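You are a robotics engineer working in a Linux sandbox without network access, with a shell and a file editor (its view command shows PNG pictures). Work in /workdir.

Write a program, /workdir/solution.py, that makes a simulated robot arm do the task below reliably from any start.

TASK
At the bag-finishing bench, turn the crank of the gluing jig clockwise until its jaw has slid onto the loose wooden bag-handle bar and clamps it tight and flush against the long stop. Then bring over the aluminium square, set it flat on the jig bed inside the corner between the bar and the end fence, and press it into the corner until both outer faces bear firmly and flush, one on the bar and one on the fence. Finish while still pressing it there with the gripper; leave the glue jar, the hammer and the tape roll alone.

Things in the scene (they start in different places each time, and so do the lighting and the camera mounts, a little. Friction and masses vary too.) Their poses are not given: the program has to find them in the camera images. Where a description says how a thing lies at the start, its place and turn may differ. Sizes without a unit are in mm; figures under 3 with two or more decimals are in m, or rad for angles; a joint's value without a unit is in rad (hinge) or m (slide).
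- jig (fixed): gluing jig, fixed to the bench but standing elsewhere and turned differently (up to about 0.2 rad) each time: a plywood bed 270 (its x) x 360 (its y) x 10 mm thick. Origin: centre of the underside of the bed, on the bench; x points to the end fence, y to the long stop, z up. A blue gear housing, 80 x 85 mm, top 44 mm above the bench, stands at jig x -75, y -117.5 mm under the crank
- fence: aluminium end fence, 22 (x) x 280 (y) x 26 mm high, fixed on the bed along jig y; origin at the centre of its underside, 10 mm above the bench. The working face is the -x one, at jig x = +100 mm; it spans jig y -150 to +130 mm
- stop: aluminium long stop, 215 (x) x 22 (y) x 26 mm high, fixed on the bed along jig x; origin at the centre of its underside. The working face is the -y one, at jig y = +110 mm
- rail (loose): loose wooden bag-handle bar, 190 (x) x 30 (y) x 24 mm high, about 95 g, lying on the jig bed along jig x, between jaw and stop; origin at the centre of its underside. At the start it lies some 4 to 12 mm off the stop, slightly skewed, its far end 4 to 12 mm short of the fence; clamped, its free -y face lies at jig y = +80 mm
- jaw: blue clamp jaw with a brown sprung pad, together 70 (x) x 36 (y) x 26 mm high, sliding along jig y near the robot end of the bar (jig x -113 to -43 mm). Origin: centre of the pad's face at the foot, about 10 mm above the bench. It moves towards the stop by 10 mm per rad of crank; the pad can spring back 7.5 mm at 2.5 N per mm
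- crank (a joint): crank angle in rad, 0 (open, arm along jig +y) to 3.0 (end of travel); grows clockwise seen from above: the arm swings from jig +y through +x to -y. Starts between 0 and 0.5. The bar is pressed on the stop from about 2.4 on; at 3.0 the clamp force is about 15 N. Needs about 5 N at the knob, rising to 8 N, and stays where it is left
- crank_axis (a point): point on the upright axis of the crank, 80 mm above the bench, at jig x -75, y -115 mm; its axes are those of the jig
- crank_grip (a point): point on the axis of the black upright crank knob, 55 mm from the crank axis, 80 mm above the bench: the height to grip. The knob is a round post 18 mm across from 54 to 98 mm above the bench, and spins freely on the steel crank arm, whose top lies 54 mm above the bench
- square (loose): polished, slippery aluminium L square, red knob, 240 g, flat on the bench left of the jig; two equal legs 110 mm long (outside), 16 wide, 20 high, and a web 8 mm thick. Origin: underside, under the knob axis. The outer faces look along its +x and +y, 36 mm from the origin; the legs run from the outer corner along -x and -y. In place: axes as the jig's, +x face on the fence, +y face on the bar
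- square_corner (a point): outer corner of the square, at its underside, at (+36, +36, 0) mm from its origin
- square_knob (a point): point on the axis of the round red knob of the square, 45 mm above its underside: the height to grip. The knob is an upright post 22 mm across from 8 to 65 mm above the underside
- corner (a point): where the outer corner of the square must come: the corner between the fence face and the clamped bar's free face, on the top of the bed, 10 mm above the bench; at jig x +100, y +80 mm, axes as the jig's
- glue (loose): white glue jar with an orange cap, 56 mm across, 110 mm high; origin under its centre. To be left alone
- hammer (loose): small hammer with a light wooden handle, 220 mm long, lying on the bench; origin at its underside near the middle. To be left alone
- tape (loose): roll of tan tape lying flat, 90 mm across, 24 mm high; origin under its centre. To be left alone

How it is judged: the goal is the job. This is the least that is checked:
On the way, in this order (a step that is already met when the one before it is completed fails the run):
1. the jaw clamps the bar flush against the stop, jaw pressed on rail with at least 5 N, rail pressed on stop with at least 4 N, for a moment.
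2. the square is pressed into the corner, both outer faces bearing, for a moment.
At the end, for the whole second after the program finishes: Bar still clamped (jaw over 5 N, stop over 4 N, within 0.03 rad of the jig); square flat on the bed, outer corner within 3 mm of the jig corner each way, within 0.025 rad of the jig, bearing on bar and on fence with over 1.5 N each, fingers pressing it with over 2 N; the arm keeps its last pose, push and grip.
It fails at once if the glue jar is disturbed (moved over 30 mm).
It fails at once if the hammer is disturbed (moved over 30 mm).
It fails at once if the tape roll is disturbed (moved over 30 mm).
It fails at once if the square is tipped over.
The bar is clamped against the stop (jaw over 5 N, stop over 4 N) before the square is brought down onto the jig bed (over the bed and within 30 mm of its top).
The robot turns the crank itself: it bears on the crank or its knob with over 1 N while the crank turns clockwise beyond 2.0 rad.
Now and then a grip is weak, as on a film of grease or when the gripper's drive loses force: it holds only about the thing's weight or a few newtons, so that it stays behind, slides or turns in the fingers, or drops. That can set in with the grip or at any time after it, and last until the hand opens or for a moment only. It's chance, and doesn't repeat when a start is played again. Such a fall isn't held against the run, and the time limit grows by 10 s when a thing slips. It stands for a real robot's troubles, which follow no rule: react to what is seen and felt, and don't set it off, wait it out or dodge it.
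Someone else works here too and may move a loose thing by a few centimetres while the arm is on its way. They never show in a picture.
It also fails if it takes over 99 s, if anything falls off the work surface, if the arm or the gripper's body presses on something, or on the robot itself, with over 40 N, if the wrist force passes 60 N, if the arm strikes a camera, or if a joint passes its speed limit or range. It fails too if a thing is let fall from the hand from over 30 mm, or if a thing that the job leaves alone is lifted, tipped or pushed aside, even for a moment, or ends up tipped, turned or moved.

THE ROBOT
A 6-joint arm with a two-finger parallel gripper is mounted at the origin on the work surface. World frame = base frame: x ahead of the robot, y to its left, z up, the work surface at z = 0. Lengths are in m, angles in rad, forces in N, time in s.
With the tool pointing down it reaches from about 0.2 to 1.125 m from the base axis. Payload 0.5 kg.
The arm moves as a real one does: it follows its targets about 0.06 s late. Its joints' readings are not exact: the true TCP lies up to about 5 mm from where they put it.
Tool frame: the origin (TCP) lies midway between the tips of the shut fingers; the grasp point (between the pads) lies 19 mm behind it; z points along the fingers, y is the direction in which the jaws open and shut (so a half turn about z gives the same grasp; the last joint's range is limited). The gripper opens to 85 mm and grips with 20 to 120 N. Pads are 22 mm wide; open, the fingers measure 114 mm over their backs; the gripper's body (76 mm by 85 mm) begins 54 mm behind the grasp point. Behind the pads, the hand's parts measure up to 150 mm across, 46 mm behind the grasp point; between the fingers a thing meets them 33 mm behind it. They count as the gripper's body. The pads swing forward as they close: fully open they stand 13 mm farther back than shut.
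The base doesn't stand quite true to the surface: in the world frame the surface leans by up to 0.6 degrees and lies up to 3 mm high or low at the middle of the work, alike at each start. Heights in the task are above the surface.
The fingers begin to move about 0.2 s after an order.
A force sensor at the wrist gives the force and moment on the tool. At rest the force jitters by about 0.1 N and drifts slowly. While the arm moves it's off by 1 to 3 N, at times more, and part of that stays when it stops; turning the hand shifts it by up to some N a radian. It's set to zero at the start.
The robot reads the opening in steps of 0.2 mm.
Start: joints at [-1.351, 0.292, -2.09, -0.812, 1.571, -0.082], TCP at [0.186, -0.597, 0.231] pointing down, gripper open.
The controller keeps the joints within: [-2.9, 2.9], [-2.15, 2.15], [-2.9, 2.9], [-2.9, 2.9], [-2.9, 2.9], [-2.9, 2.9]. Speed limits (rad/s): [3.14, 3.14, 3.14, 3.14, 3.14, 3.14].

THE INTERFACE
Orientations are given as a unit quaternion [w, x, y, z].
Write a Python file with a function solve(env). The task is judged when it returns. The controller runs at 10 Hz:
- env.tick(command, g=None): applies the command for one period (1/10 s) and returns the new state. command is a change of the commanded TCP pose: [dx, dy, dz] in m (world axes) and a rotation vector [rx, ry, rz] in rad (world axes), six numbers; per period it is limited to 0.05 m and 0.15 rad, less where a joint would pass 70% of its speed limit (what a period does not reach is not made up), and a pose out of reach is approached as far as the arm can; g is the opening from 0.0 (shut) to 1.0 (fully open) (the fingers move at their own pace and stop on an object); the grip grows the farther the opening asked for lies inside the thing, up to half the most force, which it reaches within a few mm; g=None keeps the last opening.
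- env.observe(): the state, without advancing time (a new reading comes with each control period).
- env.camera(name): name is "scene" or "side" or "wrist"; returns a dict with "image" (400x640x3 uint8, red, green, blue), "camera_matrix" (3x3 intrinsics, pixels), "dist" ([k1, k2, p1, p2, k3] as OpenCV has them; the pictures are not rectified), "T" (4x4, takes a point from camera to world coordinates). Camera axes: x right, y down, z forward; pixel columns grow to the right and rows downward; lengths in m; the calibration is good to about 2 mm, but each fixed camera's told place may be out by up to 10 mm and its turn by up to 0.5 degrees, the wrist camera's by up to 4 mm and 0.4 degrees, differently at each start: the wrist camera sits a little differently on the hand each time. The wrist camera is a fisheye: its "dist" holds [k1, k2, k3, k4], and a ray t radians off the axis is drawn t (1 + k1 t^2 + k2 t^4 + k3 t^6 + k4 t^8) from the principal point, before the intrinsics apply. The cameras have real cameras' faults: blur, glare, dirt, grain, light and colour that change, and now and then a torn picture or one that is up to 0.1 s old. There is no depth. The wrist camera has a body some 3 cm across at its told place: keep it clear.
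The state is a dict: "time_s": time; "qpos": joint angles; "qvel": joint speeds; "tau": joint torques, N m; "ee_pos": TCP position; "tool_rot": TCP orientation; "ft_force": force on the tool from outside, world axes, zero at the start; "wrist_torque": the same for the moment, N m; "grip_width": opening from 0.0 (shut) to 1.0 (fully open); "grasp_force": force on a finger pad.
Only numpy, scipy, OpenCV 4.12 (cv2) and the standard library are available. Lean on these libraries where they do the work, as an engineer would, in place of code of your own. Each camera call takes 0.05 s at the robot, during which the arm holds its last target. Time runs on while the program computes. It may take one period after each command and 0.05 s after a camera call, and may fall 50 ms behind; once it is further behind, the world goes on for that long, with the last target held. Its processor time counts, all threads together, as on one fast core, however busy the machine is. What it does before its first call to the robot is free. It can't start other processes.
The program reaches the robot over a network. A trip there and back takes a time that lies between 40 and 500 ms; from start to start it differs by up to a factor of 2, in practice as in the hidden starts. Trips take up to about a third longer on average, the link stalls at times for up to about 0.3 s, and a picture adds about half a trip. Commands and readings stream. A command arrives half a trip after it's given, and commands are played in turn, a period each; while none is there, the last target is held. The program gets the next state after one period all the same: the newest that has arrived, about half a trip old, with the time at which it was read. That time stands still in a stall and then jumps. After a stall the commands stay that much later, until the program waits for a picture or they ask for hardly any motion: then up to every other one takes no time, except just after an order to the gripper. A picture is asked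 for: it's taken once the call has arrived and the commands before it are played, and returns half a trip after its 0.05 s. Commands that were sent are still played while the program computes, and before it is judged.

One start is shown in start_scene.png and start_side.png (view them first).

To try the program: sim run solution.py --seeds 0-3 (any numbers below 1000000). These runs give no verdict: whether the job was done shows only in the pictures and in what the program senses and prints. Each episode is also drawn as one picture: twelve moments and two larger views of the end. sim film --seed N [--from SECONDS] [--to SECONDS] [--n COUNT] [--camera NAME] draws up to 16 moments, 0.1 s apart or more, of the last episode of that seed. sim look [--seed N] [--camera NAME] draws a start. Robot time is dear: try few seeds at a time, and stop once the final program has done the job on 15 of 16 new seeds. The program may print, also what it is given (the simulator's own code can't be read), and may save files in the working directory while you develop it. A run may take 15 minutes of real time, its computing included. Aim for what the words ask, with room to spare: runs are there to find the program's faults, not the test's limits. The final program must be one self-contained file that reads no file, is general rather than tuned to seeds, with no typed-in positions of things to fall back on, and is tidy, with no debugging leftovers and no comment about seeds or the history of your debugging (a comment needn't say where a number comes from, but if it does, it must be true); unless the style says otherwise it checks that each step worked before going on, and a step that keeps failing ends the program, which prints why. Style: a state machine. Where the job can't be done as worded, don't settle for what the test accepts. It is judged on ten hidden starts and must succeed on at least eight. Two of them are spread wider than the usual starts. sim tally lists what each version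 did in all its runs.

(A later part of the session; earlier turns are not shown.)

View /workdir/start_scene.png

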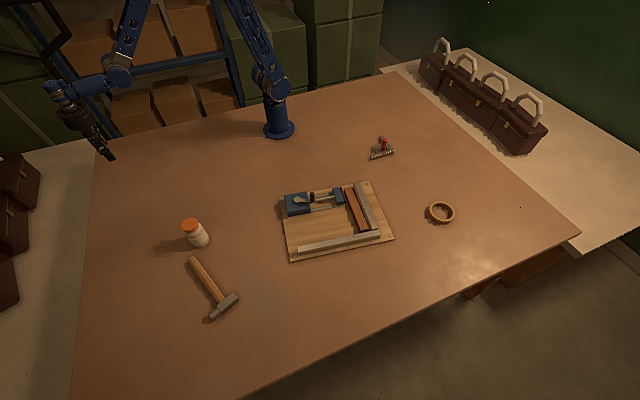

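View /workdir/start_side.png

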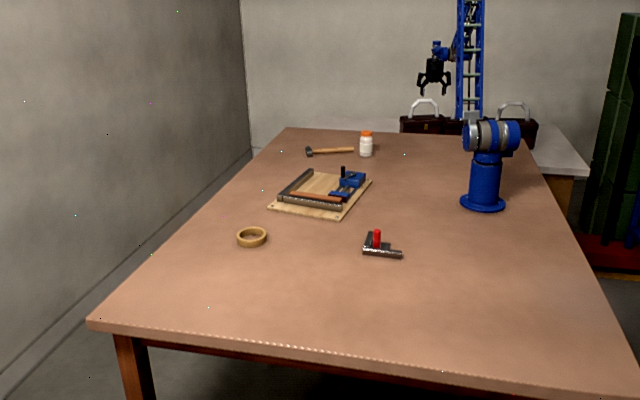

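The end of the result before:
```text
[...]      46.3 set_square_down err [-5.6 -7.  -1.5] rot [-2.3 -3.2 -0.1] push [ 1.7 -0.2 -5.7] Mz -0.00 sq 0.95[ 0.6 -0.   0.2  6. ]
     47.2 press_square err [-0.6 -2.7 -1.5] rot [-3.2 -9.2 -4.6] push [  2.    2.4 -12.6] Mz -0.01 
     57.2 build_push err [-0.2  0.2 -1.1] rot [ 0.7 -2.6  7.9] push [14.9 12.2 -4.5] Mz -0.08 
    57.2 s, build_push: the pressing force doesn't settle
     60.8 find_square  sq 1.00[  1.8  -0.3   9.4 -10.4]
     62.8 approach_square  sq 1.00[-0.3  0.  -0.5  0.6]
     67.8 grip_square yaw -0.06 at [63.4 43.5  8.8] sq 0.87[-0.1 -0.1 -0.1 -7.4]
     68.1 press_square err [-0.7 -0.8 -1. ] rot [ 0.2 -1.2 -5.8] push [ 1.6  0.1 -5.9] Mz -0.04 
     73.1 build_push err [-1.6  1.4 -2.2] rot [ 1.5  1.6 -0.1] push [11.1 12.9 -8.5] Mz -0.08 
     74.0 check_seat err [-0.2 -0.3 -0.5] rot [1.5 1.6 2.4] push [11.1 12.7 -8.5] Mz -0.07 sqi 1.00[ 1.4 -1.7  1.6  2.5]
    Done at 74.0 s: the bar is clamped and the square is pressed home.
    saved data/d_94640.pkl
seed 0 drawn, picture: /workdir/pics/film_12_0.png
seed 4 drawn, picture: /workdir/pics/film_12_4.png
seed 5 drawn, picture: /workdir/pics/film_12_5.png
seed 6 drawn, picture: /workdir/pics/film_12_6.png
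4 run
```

```bash
cd /workdir; cat > tp.py <<'E'
import pickle,sys,numpy as np
from scipy.spatial.transform import Rotation as R
np.set_printoptions(precision=1,suppress=True,linewidth=170,floatmode='fixed',sign=' ')
S,T=pickle.load(open(sys.argv[1],'rb')); p0=S[0]['s']['ee_pos']; J=S[0]['jig']; t0,t1,st=map(float,sys.argv[2:5])
k=0
for tag,s,c,g in T:
    if t0<=s['time_s']<=t1:
        k+=1
        if k%st: continue
        Rm=J[:3,:3].T@R.from_quat(s['tool_rot'],scalar_first=True).as_matrix()
        print(tag[:6],'%.1f'%s['time_s'],'p',(s['ee_pos']-J[:3,3])@J[:3,:3]*1e3,'e',(p0+c[:3]-s['ee_pos'])@J[:3,:3]*1e3,'F',s['ft_force']@J[:3,:3],'tilt',np.array([Rm[1,2],-Rm[0,2]])*1e3,'M',s['wrist_torque']@J[:3,:3]*10,'w%.1f g%.0f'%(s['grip_width']*85,s['grasp_force']))
E
python3 tp.py data/d_94640.pkl 45.5 58 3; echo; python3 tp.py data/d_81737.pkl 64.3 67.5 2; echo;  python3 tp.py data/d_01910.pkl 42 49 3
```

```text
set_sq 45.8 p [ 58.3  37.4  41.3] e [-0.4  0.6 -2.7] F [-0.5  0.3 -1.9] tilt [-3.9 -3.9] M [ 0.2  0.3 -0.1] w20.2 g59
set_sq 46.1 p [ 57.7  37.5  39.3] e [ 0.2  0.5 -2.5] F [-0.6  0.3 -2.1] tilt [-3.7 -3.0] M [ 0.2  0.3 -0.2] w20.2 g59
press_ 46.4 p [ 58.5  37.4  38.8] e [-0.5  0.9 -3.2] F [-3.1  0.6  7.6] tilt [-4.2 -6.4] M [ 1.2  6.3 -0.1] w20.2 g60
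press_ 46.6 p [ 59.1  37.3  38.8] e [ 1.3  4.0 -3.2] F [-4.4  0.6 12.6] tilt [-4.6 -9.1] M [ 1.1  9.5  0.1] w20.2 g60
press_ 47.0 p [ 61.0  39.4  38.8] e [ 2.3  5.6 -3.1] F [-2.4 -2.1 10.4] tilt [ -5.1 -10.8] M [-3.6  7.0  0.1] w20.2 g60
build_ 47.3 p [ 63.2  42.0  38.7] e [ 1.1  4.5 -3.0] F [-4.3 -3.6 12.8] tilt [ -6.0 -10.5] M [-5.9  9.6  0.5] w20.2 g60
build_ 47.6 p [ 63.2  42.1  38.7] e [ 1.7  5.8 -2.2] F [-10.6  -5.7  23.7] tilt [-7.4 -8.1] M [-8.9 19.5  0.7] w20.2 g62
build_ 47.9 p [ 63.3  42.2  38.6] e [ 1.6  6.7 -0.4] F [-17.0  -7.6  37.2] tilt [-8.0 -5.4] M [-11.5  29.8   1.1] w20.2 g63
build_ 47.9 p [ 63.2  42.2  38.7] e [ 1.4  7.2  1.1] F [-14.7  -8.1  33.3] tilt [-7.8 -4.5] M [-12.2  25.3   1.3] w20.2 g63
build_ 48.5 p [ 63.1  42.8  38.7] e [ 1.7  7.1  2.0] F [-8.4 -7.0 22.1] tilt [-6.9  0.4] M [-9.9 12.5  1.0] w20.2 g61
build_ 48.8 p [ 63.1  43.7  38.8] e [ 2.2  7.1  3.0] F [-5.2 -7.1 15.1] tilt [-5.2  2.3] M [-10.8   6.2   1.6] w20.2 g61
build_ 49.1 p [ 63.2  44.1  38.9] e [ 2.7  7.5  3.6] F [-4.5 -8.5 12.8] tilt [-5.3  3.2] M [-14.1   5.5   2.4] w20.2 g60
build_ 49.4 p [ 63.3  44.2  38.9] e [ 3.3  7.9  4.1] F [-5.8 -9.3 13.5] tilt [-5.4  3.5] M [-15.5   7.3   2.9] w20.2 g60
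build_ 49.7 p [ 63.3  44.3  39.0] e [ 3.9  8.3  4.8] F [-4.7 -9.6 10.3] tilt [-5.4  3.8] M [-16.7   6.0   2.9] w20.2 g60
build_ 50.0 p [ 63.3  44.3  39.0] e [ 4.6  8.6  5.1] F [-5.0 -9.9  9.1] tilt [-5.4  4.0] M [-17.6   6.4   2.2] w20.2 g60
build_ 50.2 p [ 63.4  44.3  39.0] e [ 5.2  8.9  5.4] F [ -6.0 -10.6   9.6] tilt [-5.3  4.0] M [-19.1   8.0   1.8] w20.2 g60
build_ 50.6 p [ 63.3  44.4  39.0] e [ 5.7  9.0  5.7] F [ -6.7 -11.5  10.0] tilt [-5.1  4.0] M [-20.6   9.7   1.6] w20.2 g60
build_ 50.9 p [ 63.3  44.4  39.0] e [ 6.2  9.0  6.1] F [ -7.2 -12.2  10.2] tilt [-4.9  4.0] M [-21.9  10.5   1.5] w20.2 g60
build_ 51.2 p [ 63.3  44.4  39.0] e [ 6.7  8.9  6.5] F [ -7.6 -12.7  10.3] tilt [-4.8  4.0] M [-23.1  11.3   1.2] w20.2 g60
build_ 51.5 p [ 63.3  44.4  39.0] e [ 7.1  8.7  6.9] F [ -8.0 -13.6  10.5] tilt [-4.5  4.0] M [-24.9  12.0   1.0] w20.2 g60
build_ 51.8 p [ 63.3  44.4  39.0] e [ 7.4  8.3  7.3] F [ -8.6 -14.3  10.0] tilt [-4.4  3.8] M [-26.1  13.2   0.9] w20.2 g60
build_ 52.1 p [ 63.4  44.5  39.0] e [ 7.8  7.8  7.6] F [ -9.1 -14.8   9.5] tilt [-4.3  3.6] M [-27.2  14.4   0.7] w20.2 g60
build_ 52.4 p [ 63.4  44.4  39.0] e [ 7.9  7.5  7.8] F [-10.3 -15.3   8.2] tilt [-4.2  3.1] M [-28.5  16.7   0.4] w20.2 g60
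build_ 52.7 p [ 63.4  44.5  39.0] e [ 8.1  6.8  8.0] F [-10.9 -15.5   7.6] tilt [-4.2  3.0] M [-29.1  17.7   0.4] w20.2 g60
build_ 53.0 p [ 63.4  44.5  39.0] e [ 8.2  6.1  8.2] F [-11.6 -16.0   6.6] tilt [-4.1  2.6] M [-30.2  19.6   0.1] w20.2 g60
build_ 53.3 p [ 63.4  44.5  39.1] e [ 8.2  5.5  8.3] F [-13.2 -13.7   7.0] tilt [-1.5  2.1] M [-27.1  23.1  -0.1] w20.2 g60
build_ 53.6 p [ 63.4  44.5  39.0] e [ 8.1  5.2  8.5] F [-14.4 -12.9   5.9] tilt [-0.6  1.7] M [-26.1  25.5  -0.1] w20.2 g60
build_ 53.9 p [ 63.4  44.5  39.1] e [ 7.9  5.1  8.4] F [-12.0 -12.7   1.9] tilt [-0.4  0.8] M [-26.0  21.7  -0.1] w20.2 g59
build_ 54.2 p [ 63.4  44.5  39.1] e [ 8.0  5.0  8.1] F [-10.2 -12.4  -1.7] tilt [-0.4  0.0] M [-25.7  18.9  -0.2] w20.2 g59
build_ 54.5 p [ 63.4  44.5  39.1] e [ 8.2  4.8  7.5] F [ -9.7 -12.4  -3.8] tilt [-0.5 -0.6] M [-25.8  18.4  -0.2] w20.2 g59
build_ 54.8 p [ 63.5  44.5  39.2] e [ 8.5  4.7  6.7] F [ -9.9 -12.0  -5.0] tilt [-0.6 -1.4] M [-25.4  19.0  -0.3] w20.2 g59
build_ 55.1 p [ 63.5  44.5  39.2] e [ 8.7  4.7  5.9] F [ -9.9 -11.9  -6.4] tilt [-0.6 -1.9] M [-25.1  19.8  -0.2] w20.2 g59
build_ 55.4 p [ 63.5  44.5  39.3] e [ 8.8  4.7  4.9] F [-10.7 -11.8  -6.5] tilt [-0.7 -2.6] M [-25.1  21.3  -0.2] w20.2 g59
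build_ 55.6 p [ 63.5  44.5  39.3] e [ 8.9  4.7  4.1] F [-13.7 -11.6  -1.6] tilt [-0.9 -3.6] M [-24.8  27.0  -0.2] w20.2 g59
build_ 56.0 p [ 63.5  44.5  39.2] e [ 8.7  4.8  3.8] F [-15.7 -11.8   1.8] tilt [-0.9 -4.3] M [-25.1  30.4  -0.4] w20.2 g60
build_ 56.3 p [ 63.5  44.5  39.2] e [ 8.4  4.8  3.6] F [-15.6 -11.9   2.3] tilt [-0.9 -4.4] M [-25.0  30.2  -0.4] w20.2 g60
build_ 56.5 p [ 63.6  44.5  39.2] e [ 8.1  4.8  3.3] F [-15.4 -11.9   2.6] tilt [-1.0 -4.4] M [-25.2  29.8  -0.6] w20.2 g60
build_ 56.9 p [ 63.6  44.5  39.2] e [ 7.8  4.7  3.1] F [-15.3 -12.0   2.5] tilt [-1.0 -4.4] M [-25.2  29.5  -0.4] w20.2 g60
build_ 57.2 p [ 63.6  44.5  39.2] e [ 7.6  4.7  3.0] F [-15.3 -12.1   2.6] tilt [-1.0 -4.4] M [-25.3  29.4  -0.4] w20.2 g60
let_go 57.5 p [ 63.6  44.5  39.2] e [ 7.6  4.7  3.0] F [-15.3 -12.1   2.5] tilt [-1.0 -4.4] M [-25.2  29.5  -0.3] w20.2 g60
let_go 57.8 p [ 63.5  44.5  39.2] e [ 1.2  0.4  0.7] F [-10.8 -11.8   0.9] tilt [-1.1 -4.6] M [-24.6  21.6  -0.3] w20.2 g60

grip_s 64.5 p [ 63.9  42.9  38.9] e [-0.1  0.3 -0.6] F [ 0.6 -0.1  0.0] tilt [-2.1 -1.5] M [-0.0 -0.1  0.0] w60.7 g0
grip_s 64.7 p [ 63.9  42.9  39.0] e [-0.1  0.3 -0.6] F [ 0.5 -0.0  0.0] tilt [-2.1 -1.5] M [ 0.1 -0.1  0.1] w31.9 g0
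grip_s 64.9 p [ 64.1  42.9  39.1] e [-0.3  0.2 -0.8] F [-1.2  1.1  4.7] tilt [-1.7 -2.2] M [ 1.9  3.1  0.1] w20.4 g59
press_ 65.1 p [ 64.1  42.9  39.1] e [ 0.0  0.7 -0.7] F [-0.3  1.2  2.7] tilt [-1.8 -2.2] M [ 2.1  1.4  0.1] w20.6 g49
press_ 65.2 p [ 64.1  42.9  39.1] e [ 0.8  2.0 -0.7] F [ 0.4  1.1  1.6] tilt [-1.8 -2.1] M [ 2.1  0.2 -0.0] w20.7 g40
build_ 65.4 p [ 64.1  42.7  39.1] e [ 1.5  3.8 -1.0] F [ 0.3  1.2  1.4] tilt [-2.7 -2.3] M [ 2.5  0.1  0.0] w20.7 g40
build_ 65.7 p [ 64.3  42.8  38.9] e [ 2.0  5.2 -1.1] F [-3.7 -2.8  3.7] tilt [-6.5 -1.4] M [-3.7  6.0  0.0] w20.7 g40
build_ 65.9 p [ 64.0  43.1  37.3] e [ 2.7  5.8  0.3] F [-5.0 -6.4  3.5] tilt [-9.5  1.6] M [-9.9  8.1  0.1] w20.7 g39
build_ 66.1 p [ 63.9  43.3  36.6] e [ 3.2  6.3  0.8] F [-5.8 -7.2  3.7] tilt [-9.9  2.7] M [-10.6   9.3   0.0] w20.7 g39
build_ 66.2 p [ 63.8  43.5  36.2] e [ 3.6  6.7  1.1] F [-6.0 -7.3  3.7] tilt [-10.0   3.4] M [-11.0   9.8  -0.1] w20.7 g39
build_ 66.5 p [ 63.7  43.6  35.6] e [ 4.1  7.2  1.5] F [-6.3 -7.6  3.7] tilt [-10.2   4.1] M [-11.7  10.4  -0.0] w20.7 g39
build_ 66.7 p [ 63.5  43.7  35.1] e [ 4.5  7.6  1.9] F [-6.5 -7.9  3.6] tilt [-10.4   5.0] M [-12.1  10.4  -0.0] w20.7 g40
build_ 66.9 p [ 63.4  43.9  34.5] e [ 5.0  7.9  2.2] F [-7.6 -8.9  3.7] tilt [-9.6  5.5] M [-13.5  12.3  -0.2] w20.7 g40
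build_ 67.0 p [ 63.3  44.0  34.1] e [ 5.2  8.2  2.5] F [-8.8 -9.6  3.7] tilt [-9.1  5.4] M [-15.0  14.7  -0.1] w20.7 g40
let_go 67.2 p [ 63.3  44.0  33.6] e [ 5.2  8.2  3.0] F [ -9.9 -10.6   3.6] tilt [-8.9  5.1] M [-16.7  16.6  -0.1] w20.7 g39
let_go 67.5 p [ 63.3  44.0  33.6] e [ 4.5  7.0  2.6] F [ -9.8 -10.6   3.5] tilt [-8.9  5.1] M [-16.8  16.6  -0.2] w20.7 g39

carry_ 42.3 p [  59.2   40.2  109.9] e [-0.8 -1.3 -5.1] F [-0.3 -1.3 -2.2] tilt [  1.2 -10.3] M [-0.9  0.3  0.4] w20.6 g44
set_sq 42.9 p [  58.5   38.3  105.3] e [ 0.0  0.6 -8.5] F [-0.3 -1.6 -1.8] tilt [ 2.9 -3.6] M [-0.8  0.1  0.6] w20.6 g44
set_sq 43.1 p [ 60.6  38.1  90.1] e [ -1.8   0.6 -15.0] F [-1.1 -1.4 -2.3] tilt [ 2.8 -5.6] M [-0.7  1.0  0.6] w20.6 g44
set_sq 43.5 p [ 59.8  38.2  73.6] e [-0.9  0.6 -0.6] F [-0.5 -1.2 -2.5] tilt [ 3.0 -3.9] M [-0.7  0.3  0.4] w20.6 g44
set_sq 44.0 p [ 58.8  38.2  73.0] e [ 0.0  0.4 -1.3] F [-0.4 -1.4 -2.1] tilt [ 3.0 -2.7] M [-1.0  0.4  0.6] w20.6 g44
set_sq 44.3 p [ 59.8  38.2  72.9] e [-1.1  0.4 -7.5] F [-0.0 -1.6 -1.8] tilt [ 2.6 -7.7] M [-0.8  0.2  0.7] w20.6 g44
set_sq 44.6 p [ 58.8  37.9  63.2] e [-0.4  0.5 -7.1] F [-0.0 -1.4 -1.8] tilt [ 3.1 -4.8] M [-0.9  0.4  0.6] w20.6 g44
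set_sq 44.9 p [ 58.4  37.6  54.0] e [-0.3  0.6 -6.6] F [-0.4 -1.2 -1.8] tilt [ 3.1 -4.1] M [-0.8  0.2  0.5] w20.6 g44
set_sq 45.2 p [ 58.2  37.6  45.7] e [-0.2  0.5 -3.1] F [-0.5 -1.3 -2.0] tilt [ 3.1 -4.0] M [-0.8  0.3  0.5] w20.6 g44
set_sq 45.5 p [ 58.2  37.6  43.1] e [-0.2  0.5 -2.0] F [-0.3 -1.4 -2.1] tilt [ 3.1 -4.3] M [-0.8  0.4  0.7] w20.6 g44
set_sq 45.8 p [ 58.2  37.6  41.4] e [-0.3  0.5 -2.1] F [-0.2 -1.5 -2.1] tilt [ 3.1 -4.4] M [-0.8  0.3  0.6] w20.6 g44
set_sq 46.1 p [ 58.2  37.6  39.7] e [-0.3  0.5 -2.2] F [-0.3 -1.1 -2.0] tilt [ 3.1 -4.4] M [-0.8  0.5  0.7] w20.6 g44
press_ 46.4 p [ 58.8  37.6  39.0] e [-0.7  0.8 -2.7] F [-2.3 -1.2  4.9] tilt [ 3.0 -6.9] M [ 0.9  5.3  0.5] w20.6 g45
press_ 46.7 p [ 58.7  37.6  37.8] e [ 1.6  3.8 -1.6] F [ 0.1 -1.1  5.0] tilt [ 3.0 -6.3] M [ 0.9  0.9  0.6] w20.6 g46
press_ 47.0 p [ 58.8  37.7  36.7] e [ 4.4  7.4 -0.4] F [-1.3 -3.3  4.9] tilt [ 2.7 -4.4] M [-2.8  3.3  0.6] w20.6 g47
build_ 47.3 p [ 62.8  43.6  36.4] e [ 1.5  3.1 -0.2] F [-0.7 -2.4  1.9] tilt [ 2.8 -2.7] M [-2.4  2.5  0.5] w20.6 g47
build_ 47.5 p [ 63.5  45.5  36.5] e [ 1.8  3.0 -0.5] F [-2.1 -4.7  0.8] tilt [ 1.2 -2.1] M [-7.1  3.5  0.3] w20.6 g47
build_ 47.9 p [ 65.5  47.8  36.5] e [ 0.7  2.1 -0.8] F [-1.8 -5.5  0.5] tilt [ 1.0 -3.4] M [-8.3  2.9  0.6] w20.7 g44
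build_ 48.2 p [ 66.8  49.3  36.6] e [ 0.4  2.1 -1.3] F [-1.4 -6.3  0.3] tilt [ 0.9 -4.3] M [-9.5  1.7  0.7] w20.7 g44
build_ 48.5 p [ 68.1  50.5  36.6] e [ 0.0  2.1 -1.6] F [-2.5 -7.4  2.5] tilt [ 0.8 -4.7] M [-11.3   3.9   0.9] w20.4 g58
let_go 48.8 p [ 68.2  50.6  36.6] e [-0.0  2.0 -1.6] F [-4.9 -9.5  5.2] tilt [ 0.6 -3.6] M [-14.9   8.4   1.3] w20.4 g59
```

```bash
cd /workdir; cat > kin.py <<'E'
import pickle,glob,numpy as np
from scipy.spatial.transform import Rotation as R
from scipy.optimize import least_squares
np.set_printoptions(precision=4,suppress=True,linewidth=170)
def fk(q,P):
    h,a,l1,l2,l3,off,l4,o1,o2=P
    T=np.eye(4); fr=[]
    for t,ax,qq in zip([(0,0,0),(a,0,h),(o1,0,l1),(o2,0,l2),(0,off,l3),(0,0,0)],[(0,0,1),(0,1,0),(0,-1,0),(0,1,0),(0,0,-1),(0,-1,0)],q):
        X=np.eye(4);X[:3,3]=t;X[:3,:3]=R.from_rotvec(np.array(ax)*qq).as_matrix();T=T@X; fr.append((T[:3,3],T[:3,:3]@ax))
    return T,fr
if __name__=='__main__':
  D=[s for f in glob.glob('data/d_*') for _,s,_,_ in pickle.load(open(f,'rb'))[1][::12]]
  for s in D[:30:3]: print(s['qpos'],s['ee_pos'])
  Q=np.array([s['qpos'] for s in D]); print(Q.min(0),Q.max(0))
  def res(P):
    o=[]
    for s in D:
        T,_=fk(s['qpos'],P); z=R.from_quat(s['tool_rot'],scalar_first=True).as_matrix()[:,2]
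        o+=list(T[:3,3]+P[6]*z-s['ee_pos'])
    return np.r_[o,1e-4*(P[6]-.28)]
  r=least_squares(res,[.2,0,.5,.5,.15,.05,.28,0,0]); print(r.x,np.abs(r.fun).max())
  T,fr=fk(D[5]['qpos'],r.x); print(fr,R.from_quat(D[5]['tool_rot'],scalar_first=True).as_matrix(),T)
E
python3 kin.py
```

```text
[-1.3508  0.2927 -2.0904 -0.8111  1.5708 -0.0817] [ 0.1858 -0.5967  0.2308]
[-0.0217  0.0777 -2.2219 -0.7315  1.5687  1.0411] [0.5338 0.0391 0.2808]
[-0.0027  0.0907 -2.2068 -0.7285  1.5725 -0.8742] [0.5406 0.05   0.2809]
[-0.1239  0.3753 -2.4682 -1.2897  1.5708 -1.0777] [ 0.4918 -0.0098  0.1128]
[-0.1791  0.5114 -2.4364 -1.3916  1.5736 -0.3434] [ 0.5119 -0.0401  0.0683]
[-0.3369  0.4947 -2.5212 -1.4604  1.5687  1.2647] [ 0.4622 -0.1082  0.0679]
[-0.2279  0.1142 -2.4624 -1.0197  1.5662  1.3545] [ 0.4582 -0.0548  0.1986]
[ 0.4535  0.2903 -2.2124 -0.9417  1.5608  0.9193] [0.5016 0.2989 0.1975]
[ 0.4601  0.6607 -2.241  -1.3389  1.5595  1.5934] [0.5154 0.3098 0.0259]
[ 0.4601  0.6207 -2.2411 -1.2987  1.5599  1.5934] [0.5152 0.3098 0.0439]
[-1.3508 -0.0437 -2.5309 -1.4688  1.5521 -1.8282] [ 0.6884  0.673  -2.0647 -0.7092  1.5804  1.9765]
[0.2419 0.     0.5574 0.4589 0.1466 0.0511 0.2115 0.     0.    ] 6.845996782896699e-06
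[(array([0., 0., 0.]), array([0., 0., 1.])), (array([ 0.    , -0.    ,  0.2419]), array([0.0027, 1.    , 0.    ])), (array([ 0.0505, -0.0001,  0.797 ]), array([-0.0027, -1.    ,  0.    ])), (array([ 0.3935, -0.0011,  0.4921]), array([0.0027, 1.    , 0.    ])), (array([0.5402, 0.0496, 0.4924]), array([-1.    ,  0.0027, -0.0016])), (array([0.5402, 0.0496, 0.4924]), array([-0.0016, -0.0004,  1.    ]))] [[ 0.9986 -0.0528  0.0016]
 [-0.0528 -0.9986 -0.0004]
 [ 0.0016  0.0003 -1.    ]] [[ 0.0474  0.0016  0.9989  0.5402]
 [-0.9989  0.0004  0.0474  0.0496]
 [-0.0003 -1.      0.0016  0.4924]
 [ 0.      0.      0.      1.    ]]
```

```bash
cd /workdir; cat > kin2.py <<'E'
import pickle,sys,numpy as np
from scipy.spatial.transform import Rotation as R
np.set_printoptions(precision=1,suppress=True,linewidth=190,floatmode='fixed',sign=' ')
def chain(q):
    T=np.eye(4); fr=[]
    for t,ax,qq in zip([(0,0,0),(0,0,.2419),(0,0,.5574),(0,0,.4589),(0,.0511,.1466),(0,0,0)],[(0,0,1),(0,1,0),(0,-1,0),(0,1,0),(0,0,-1),(0,1,0)],q):
        X=np.eye(4);X[:3,3]=t;X[:3,:3]=R.from_rotvec(np.array(ax)*qq).as_matrix();T=T@X; fr.append((T[:3,3],T[:3,:3]@ax))
    p=T[:3,3]+.2115*fr[-1][1]
    return p,np.array([np.r_[np.cross(a,p-o),a] for o,a in fr]).T
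S,T=pickle.load(open(sys.argv[1],'rb')); s0=T[0][1]; t0,t1,st=map(float,sys.argv[2:5])
p0=np.array([0.1856,-0.596,0.2302]); Rc=R.from_quat(S[0]['s']['tool_rot'],scalar_first=True); last=np.zeros(6); k=0
for tag,s,c,g in T:
    Rc=R.from_rotvec(c[3:]-last[3:])*Rc; last=c
    if t0<=s['time_s']<=t1:
        k+=1
        if k%st: continue
        p,J=chain(s['qpos']); Rm=R.from_quat(s['tool_rot'],scalar_first=True)
        dq=np.linalg.solve(J,np.r_[S[0]['s']['ee_pos']+c[:3]-s['ee_pos'],(Rc*Rm.inv()).as_rotvec()])
        F=s['ft_force']; M=s['wrist_torque']+np.cross(-.188*Rm.as_matrix()[:,2],F)
        print(tag[:6],'%.1f'%s['time_s'],'dq',dq*1e3,'tau',s['tau'],'ext',-J.T@np.r_[F,M],'%.1f'%(np.linalg.norm(p-s['ee_pos'])*1e3))
E
python3 kin2.py data/d_94640.pkl 44.5 60 3;  python3 kin2.py data/d_95893.pkl 44 58 4
```

```text
set_sq 44.8 dq [ 0.3  7.9 -0.1 -6.9 -1.5  0.8] tau [ -0.2 -12.8   2.3  -3.1   0.0   0.2] ext [-0.0 -1.2  0.8 -0.3  0.0 -0.0] 2.2
set_sq 45.0 dq [ 0.3  5.3  0.1 -4.0 -1.4  0.2] tau [ -0.0 -12.4   2.3  -3.2   0.1   0.1] ext [-0.0 -1.1  0.8 -0.3 -0.0  0.0] 2.2
set_sq 45.4 dq [ 0.3  5.4 -0.1 -3.9 -1.4  0.2] tau [  0.3 -12.5   2.0  -3.2   0.1   0.2] ext [-0.1 -1.2  0.8 -0.3  0.0 -0.0] 2.2
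set_sq 45.7 dq [ 0.3  5.2 -0.2 -3.8 -1.5  0.2] tau [  0.4 -12.5   1.6  -3.1   0.2   0.2] ext [-0.2 -1.2  0.8 -0.3  0.0 -0.0] 2.2
set_sq 46.0 dq [ 0.4  5.3  0.7 -3.8 -1.5  0.2] tau [  0.7 -12.6   2.2  -3.2   0.2   0.2] ext [-0.2 -1.3  0.9 -0.4  0.0 -0.0] 2.2
set_sq 46.3 dq [ 0.3  6.3  0.5 -2.9 -1.4  0.2] tau [ 0.9 -9.8  2.5 -2.7  0.2  0.2] ext [-0.2  1.8  0.3  0.1  0.1  0.0] 2.2
press_ 46.6 dq [ 3.9  5.7  3.6  4.9 -1.4  3.4] tau [ 3.0 -5.8  3.4 -1.8  0.2  0.3] ext [-0.3  6.5 -0.4  0.8  0.0 -0.0] 2.2
press_ 46.9 dq [ 9.5  6.9  9.0  9.8 -1.6  5.2] tau [ 6.6 -5.4  6.3 -0.4  0.2  0.2] ext [ 1.5  6.2 -1.2  1.0 -0.5  0.0] 2.3
press_ 47.2 dq [ 6.5  5.6  6.0  9.3 -1.6  1.9] tau [ 6.0 -6.0  6.0  0.1  0.2  0.2] ext [ 1.4  5.8 -1.3  0.9 -0.5  0.0] 2.3
build_ 47.5 dq [ 7.5  4.4  7.7 13.7 -4.5  2.4] tau [ 7.9 -6.6  7.2  0.4  0.6  0.3] ext [ 3.0  9.6 -0.3  1.2 -1.0  0.1] 3.2
build_ 47.8 dq [ 8.2  1.4  7.6 15.6 -7.4  2.2] tau [  9.3 -10.8   7.8   1.2   1.1   0.4] ext [ 4.3 17.1  0.2  2.0 -1.5  0.1] 3.8
build_ 47.9 dq [ 8.8 -3.5  6.7 19.2 -9.2  2.1] tau [  9.9 -13.7   7.5   1.4   1.2   0.4] ext [ 5.0 17.5 -0.3  2.2 -1.6  0.2] 3.9
build_ 48.4 dq [ 8.4 -3.4  4.8 12.3 -9.4  1.7] tau [  8.9 -19.7   6.0   1.0   1.6   0.4] ext [ 4.0 11.6 -1.3  1.9 -1.2  0.1] 3.7
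build_ 48.7 dq [ 8.5 -5.2  4.8 12.0 -9.5  2.2] tau [  9.2 -22.2   6.0   0.9   1.4   0.3] ext [ 4.1  9.5 -1.5  1.7 -1.2  0.1] 3.1
build_ 49.0 dq [  8.7  -5.9   4.7  10.2 -10.8   2.4] tau [  9.7 -24.3   5.9   0.7   1.8   0.5] ext [ 4.7  7.7 -1.6  1.5 -1.5  0.2] 3.2
build_ 49.2 dq [  9.1  -6.4   5.2   9.5 -12.2   0.5] tau [ 10.4 -25.3   6.4   0.5   2.0   0.5] ext [ 5.3  7.4 -1.1  1.3 -1.8  0.3] 3.2
build_ 49.6 dq [  9.4  -7.1   5.8   9.2 -13.6  -2.0] tau [ 10.9 -26.3   6.9   0.5   2.2   0.1] ext [ 5.8  7.8 -0.7  1.3 -1.9  0.3] 3.3
build_ 49.9 dq [  9.5  -7.2   6.2   7.7 -14.8  -2.5] tau [ 10.9 -26.8   7.1   0.1   2.5   0.0] ext [ 5.7  5.0 -0.5  0.9 -2.0  0.2] 3.2
build_ 50.2 dq [  9.7  -7.2   6.8   6.7 -16.0  -2.2] tau [ 11.3 -26.7   7.7  -0.2   2.7   0.0] ext [ 6.3  5.1  0.1  0.7 -2.2  0.2] 3.2
build_ 50.5 dq [  9.8  -7.3   7.2   5.6 -17.1  -2.0] tau [ 11.4 -26.7   8.1  -0.6   3.0  -0.1] ext [ 6.7  5.2  0.5  0.6 -2.3  0.2] 3.1
build_ 50.8 dq [  9.6  -7.5   7.5   4.5 -18.1  -2.2] tau [ 11.2 -27.0   8.3  -1.0   3.1  -0.1] ext [ 7.1  5.3  0.7  0.6 -2.5  0.2] 3.1
build_ 51.1 dq [  9.2  -7.8   7.8   3.3 -19.1  -2.4] tau [ 10.8 -27.4   8.6  -1.5   3.3  -0.1] ext [ 7.8  5.3  0.9  0.5 -2.7  0.1] 3.0
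build_ 51.4 dq [  8.7  -8.0   7.9   2.1 -20.0  -2.4] tau [ 10.2 -27.8   8.7  -2.0   3.5  -0.1] ext [ 8.2  5.3  1.0  0.5 -2.9  0.1] 2.9
build_ 51.7 dq [  7.9  -8.4   8.0   0.9 -20.9  -2.6] tau [  9.3 -28.3   8.8  -2.5   3.6  -0.1] ext [ 8.6  5.3  1.1  0.4 -3.0  0.1] 2.9
build_ 52.0 dq [  6.9  -8.8   8.2   0.2 -21.8  -2.9] tau [  8.2 -28.8   8.8  -2.7   3.8  -0.1] ext [ 8.9  4.5  2.0  0.1 -3.2  0.1] 2.8
build_ 52.1 dq [  5.8  -9.0   8.1  -1.0 -22.7  -3.7] tau [  7.6 -29.0   8.8  -2.7   3.9  -0.1] ext [ 9.0  4.3  2.2  0.0 -3.2  0.1] 2.8
build_ 52.6 dq [  5.0  -9.1   8.1  -1.5 -23.1  -3.4] tau [  6.0 -29.4   8.7  -3.3   4.0  -0.1] ext [ 9.4  3.4  3.1 -0.3 -3.4  0.0] 2.7
build_ 52.9 dq [  3.6  -9.3   7.9  -2.5 -23.9  -3.8] tau [  4.4 -29.6   8.5  -3.6   4.2  -0.2] ext [ 9.8  2.5  4.1 -0.7 -3.5  0.0] 2.7
build_ 53.2 dq [  2.9  -9.3   7.6  -3.7 -22.7  -3.8] tau [  3.8 -29.6   8.2  -3.9   4.0  -0.2] ext [ 8.8  2.1  5.2 -1.1 -3.4 -0.0] 1.8
build_ 53.5 dq [  2.8  -9.5   7.1  -5.1 -21.3  -3.4] tau [  3.2 -29.8   7.7  -4.5   3.9  -0.2] ext [ 8.2  1.7  6.1 -1.4 -3.2 -0.0] 1.2
build_ 53.8 dq [  2.7  -9.7   6.5  -5.8 -20.7  -3.3] tau [  3.0 -30.0   7.3  -4.6   3.7  -0.3] ext [ 8.0 -0.1  6.3 -1.7 -3.2 -0.0] 1.0
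build_ 54.1 dq [  2.6  -9.1   6.6  -6.3 -20.3  -3.2] tau [  2.9 -29.4   7.1  -4.9   3.7  -0.2] ext [ 7.8 -2.2  6.1 -2.0 -3.1 -0.0] 1.0
build_ 54.4 dq [  2.6  -7.8   7.1  -7.0 -19.9  -3.1] tau [  2.8 -27.4   7.3  -5.1   3.6  -0.2] ext [ 7.8 -3.8  6.2 -2.2 -3.1 -0.0] 1.0
build_ 54.7 dq [  2.6  -6.2   7.7  -7.7 -19.6  -3.1] tau [  2.8 -24.8   7.7  -5.4   3.6  -0.2] ext [ 7.6 -4.7  6.7 -2.5 -3.0 -0.0] 1.0
build_ 55.0 dq [  2.6  -4.3   8.4  -8.4 -19.2  -3.0] tau [  2.9 -21.7   8.1  -5.7   3.5  -0.3] ext [ 7.5 -5.4  7.2 -2.7 -3.0 -0.0] 0.9
build_ 55.3 dq [  2.8  -2.4   9.1  -9.0 -18.9  -2.9] tau [  3.1 -18.4   8.6  -6.0   3.4  -0.2] ext [ 7.4 -6.0  7.7 -2.9 -3.0 -0.0] 0.9
build_ 55.6 dq [  3.0  -0.5   9.8  -9.4 -18.5  -2.7] tau [  3.3 -15.2   9.1  -6.1   3.4  -0.2] ext [ 7.4 -6.2  8.3 -3.1 -3.1 -0.0] 1.0
build_ 55.9 dq [  3.1   0.3  10.4  -7.9 -18.3  -2.5] tau [  3.4 -13.5   9.7  -5.7   3.2  -0.2] ext [ 7.4 -2.0  8.9 -2.8 -3.1 -0.0] 1.0
build_ 56.1 dq [  3.2   0.4  10.1  -7.3 -18.0  -2.5] tau [  3.6 -13.3   9.6  -5.7   3.2  -0.1] ext [ 7.6 -1.7  8.8 -2.8 -3.2 -0.0] 1.0
build_ 56.5 dq [  3.2   0.5   9.8  -7.0 -17.6  -2.4] tau [  3.6 -13.0   9.3  -5.6   3.1  -0.1] ext [ 7.6 -1.4  8.5 -2.6 -3.2 -0.0] 1.0
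build_ 56.8 dq [  3.2   0.6   9.6  -6.6 -17.4  -2.4] tau [  3.6 -12.9   9.1  -5.5   3.1  -0.1] ext [ 7.6 -1.4  8.4 -2.6 -3.2 -0.0] 1.0
build_ 57.1 dq [  3.3   0.7   9.3  -6.2 -17.1  -2.5] tau [  3.6 -12.7   8.9  -5.3   3.0  -0.1] ext [ 7.6 -1.3  8.4 -2.6 -3.2 -0.0] 1.0
let_go 57.4 dq [  3.2   0.8   9.2  -6.0 -17.0  -2.4] tau [  3.6 -12.6   8.7  -5.1   2.9  -0.1] ext [ 7.6 -1.3  8.4 -2.6 -3.2 -0.0] 1.0
let_go 57.7 dq [ 1.4  0.1  4.7 -2.9 -8.3 -1.5] tau [  3.1 -12.9   8.7  -5.0   2.8  -0.1] ext [ 7.7 -1.4  8.0 -2.5 -3.2 -0.0] 1.0
let_go 58.0 dq [-0.8 -0.5  0.6  0.7 -1.6 -0.5] tau [ -1.0 -15.0   2.8  -2.9   0.6   0.1] ext [ 2.6 -1.5  1.4 -0.6 -1.0 -0.0] 1.8
let_go 58.3 dq [-1.0 -0.3  0.4  1.0 -0.6 -0.4] tau [ -2.0 -18.2   3.0  -2.4   0.3  -0.0] ext [-0.4  0.5 -0.2  0.1  0.1 -0.0] 1.4
let_go 58.5 dq [-1.0 -0.4  0.5  0.9 -0.6 -0.4] tau [ -3.5 -21.6   3.2  -2.1   0.3  -0.0] ext [-0.2  0.1  0.1  0.0  0.0 -0.0] 1.4
withdr 58.9 dq [ -0.9 -45.0   2.0  44.2  -0.6  -0.4] tau [ -5.2 -39.5   3.9  -0.6   0.2  -0.2] ext [ 0.2 -0.6  0.7 -0.2 -0.0 -0.0] 1.4
withdr 59.2 dq [  0.2 -69.8  12.5  76.9  -0.6  -0.5] tau [ -4.3 -34.0   9.3  -0.6   0.1  -0.2] ext [-0.1 -0.4  0.5 -0.1  0.0 -0.0] 1.4
withdr 59.5 dq [  0.4 -37.2  13.9  48.6  -0.6  -0.5] tau [ -4.5 -27.8   9.8  -0.7   0.1  -0.3] ext [-0.1  0.6 -0.1  0.1  0.0 -0.0] 1.4
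find_s 59.8 dq [  0.2 -17.7   7.4  27.5  -1.1 -61.7] tau [ -4.2 -29.1  10.4  -0.8  -0.0  -0.2] ext [-0.0 -0.0  0.2 -0.0  0.0 -0.0] 1.4
set_sq 44.3 dq [ 0.2  3.4  0.3 -1.2 -1.2  0.7] tau [ -3.9 -14.0   2.8  -3.2   0.2  -0.2] ext [-0.5 -1.5  0.5 -0.4  0.0  0.0] 2.4
set_sq 44.7 dq [ 0.2  3.3  0.2 -1.2 -1.2  0.7] tau [ -4.2 -14.1   2.4  -3.3   0.2  -0.1] ext [-0.5 -1.7  0.6 -0.4  0.0  0.0] 2.4
set_sq 45.1 dq [ 0.2  3.3  1.0 -1.0 -1.2  0.6] tau [ -4.4 -13.8   3.0  -3.1   0.2  -0.1] ext [-0.5 -0.9  0.3 -0.2 -0.0  0.0] 2.4
press_ 45.5 dq [ 6.9  4.4  3.9  4.2 -1.2  7.3] tau [ 0.7 -9.1  4.5 -2.2  0.2  0.2] ext [-0.6  3.7 -0.6  0.4 -0.1  0.0] 2.5
press_ 45.9 dq [ 9.8  3.6  4.5  6.1 -2.1  3.3] tau [ 6.3 -9.1  6.7 -0.9  0.3  0.2] ext [ 1.0  4.1 -1.9  0.8 -0.6  0.0] 2.9
press_ 46.3 dq [ 9.9  2.4  3.9  6.8 -2.0  3.4] tau [  6.1 -11.1   6.3  -0.6   0.3   0.2] ext [ 0.9  3.7 -1.8  0.8 -0.5  0.0] 2.9
press_ 46.7 dq [10.2  1.4  3.4  7.4 -2.0  3.7] tau [  6.1 -12.8   5.9  -0.4   0.3   0.2] ext [ 0.8  3.6 -1.9  0.7 -0.5  0.0] 2.9
press_ 47.1 dq [10.1  0.3  3.0  7.9 -1.9  3.5] tau [  6.1 -14.6   5.5  -0.1   0.3   0.2] ext [ 0.8  3.5 -1.9  0.7 -0.5  0.0] 2.9
press_ 47.5 dq [10.3 -0.6  2.4  8.0 -2.8  4.3] tau [  7.2 -16.5   5.3   0.1   0.4   0.3] ext [ 2.0  3.9 -2.8  1.0 -0.8  0.2] 3.2
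press_ 47.9 dq [11.0 -1.5  2.1  8.7 -4.3  3.7] tau [  8.6 -17.9   5.0   0.3   0.7   0.4] ext [ 3.3  3.7 -3.0  1.1 -1.1  0.2] 3.9
press_ 48.3 dq [11.5 -2.4  1.9  9.2 -5.1  3.2] tau [  9.3 -19.3   4.8   0.4   0.8   0.3] ext [ 3.8  4.3 -3.6  1.3 -1.2  0.2] 4.2
press_ 48.7 dq [11.8 -3.4  1.7  9.9 -5.6  2.6] tau [  9.8 -21.0   4.8   0.6   0.9   0.3] ext [ 4.3  4.8 -4.1  1.5 -1.3  0.2] 4.4
press_ 49.1 dq [12.0 -4.5  1.4 10.2 -5.8  1.9] tau [ 10.0 -22.9   4.5   0.8   0.9   0.2] ext [ 4.6  6.0 -4.1  1.7 -1.4  0.2] 4.5
press_ 49.5 dq [12.2 -6.1  1.1 11.0 -6.0  1.1] tau [ 10.1 -25.6   4.2   1.0   1.0   0.1] ext [ 4.6  7.1 -4.3  1.9 -1.4  0.2] 4.6
press_ 49.9 dq [12.2 -7.7  0.6 10.8 -6.1  0.1] tau [ 10.2 -28.2   3.9   0.9   1.0  -0.1] ext [ 4.8  5.4 -4.7  1.8 -1.4  0.2] 4.7
press_ 50.3 dq [12.1 -8.4  0.3 10.2 -6.2  0.0] tau [ 10.1 -29.4   3.7   0.8   1.0  -0.1] ext [ 4.7  4.1 -4.9  1.8 -1.5  0.1] 4.7
press_ 50.7 dq [12.1 -8.7  0.3  9.9 -6.2  0.1] tau [ 10.1 -30.0   3.6   0.7   1.0  -0.1] ext [ 4.7  3.7 -4.8  1.7 -1.5  0.1] 4.7
press_ 51.1 dq [13.3 -7.6  3.0 10.4 -6.3  1.3] tau [ 11.3 -28.9   4.7   0.6   1.0  -0.1] ext [ 4.6  4.3 -4.0  1.6 -1.5  0.1] 4.7
press_ 51.5 dq [13.9 -7.3  4.7 10.2 -8.6  2.5] tau [ 11.7 -28.0   6.3   0.5   1.5   0.2] ext [ 6.1  7.0 -2.5  1.4 -1.9  0.1] 5.7
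press_ 51.9 dq [14.3 -7.4  5.6  9.3 -9.5  3.3] tau [ 12.2 -28.2   6.9   0.2   1.6   0.3] ext [ 6.5  5.2 -1.9  1.1 -2.1  0.1] 6.1
press_ 52.3 dq [ 14.6  -7.4   6.2   8.5 -10.3   3.3] tau [ 12.6 -28.3   7.6   0.0   1.8   0.3] ext [ 6.9  5.2 -1.2  0.9 -2.3  0.1] 6.4
press_ 52.7 dq [ 14.8  -7.7   6.6   8.2 -10.8   3.3] tau [ 12.7 -28.7   7.8  -0.1   1.8   0.3] ext [ 7.0  4.6 -1.0  0.8 -2.3  0.1] 6.6
press_ 53.1 dq [ 14.9  -7.7   7.0   7.7 -11.1   3.2] tau [ 12.8 -28.8   8.0  -0.2   1.8   0.3] ext [ 7.1  3.7 -0.7  0.6 -2.4  0.1] 6.8
press_ 53.5 dq [ 14.9  -7.4   7.4   7.0 -11.5   3.0] tau [ 12.9 -28.2   8.4  -0.4   2.0   0.3] ext [ 7.1  2.6 -0.5  0.4 -2.5  0.1] 6.9
press_ 53.9 dq [ 14.9  -6.5   8.0   6.1 -11.8   3.1] tau [ 12.9 -27.0   8.8  -0.7   2.0   0.4] ext [ 7.2  1.2 -0.1  0.1 -2.6  0.1] 7.1
press_ 54.3 dq [ 14.9  -5.3   8.7   5.1 -12.2   3.3] tau [ 12.9 -25.0   9.2  -1.0   2.0   0.3] ext [ 7.1 -0.5  0.3 -0.2 -2.6  0.1] 7.2
press_ 54.7 dq [ 14.9  -3.3   9.3   4.2 -12.3   3.1] tau [ 12.9 -21.6   9.6  -1.2   2.1   0.4] ext [ 7.2 -1.9  0.7 -0.4 -2.7  0.1] 7.3
press_ 55.1 dq [ 15.0  -1.1  10.5   3.5 -12.7   3.2] tau [ 12.9 -18.0  10.7  -1.4   2.1   0.3] ext [ 7.2 -1.8  1.7 -0.7 -2.8  0.1] 7.4
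press_ 55.5 dq [ 15.1   0.7  11.8   2.5 -13.1   3.1] tau [ 13.2 -14.8  11.8  -1.7   2.2   0.2] ext [ 7.3 -1.8  2.8 -1.0 -2.9  0.1] 7.6
press_ 55.9 dq [ 15.3   2.3  12.9   1.6 -13.6   3.1] tau [ 13.4 -12.3  12.7  -2.0   2.3   0.3] ext [ 7.5 -1.8  3.6 -1.3 -3.0  0.1] 7.8
press_ 56.3 dq [ 15.5   2.2  13.1   1.6 -13.8   3.0] tau [ 13.6 -12.1  13.1  -2.0   2.3   0.3] ext [ 7.7  0.9  4.0 -1.2 -3.0  0.1] 7.9
check_ 56.9 dq [ 15.4   2.2  13.1   1.7 -13.8   2.9] tau [ 13.6 -12.1  13.2  -2.1   2.3   0.3] ext [ 7.8  1.0  4.0 -1.2 -3.0  0.1] 7.9
```

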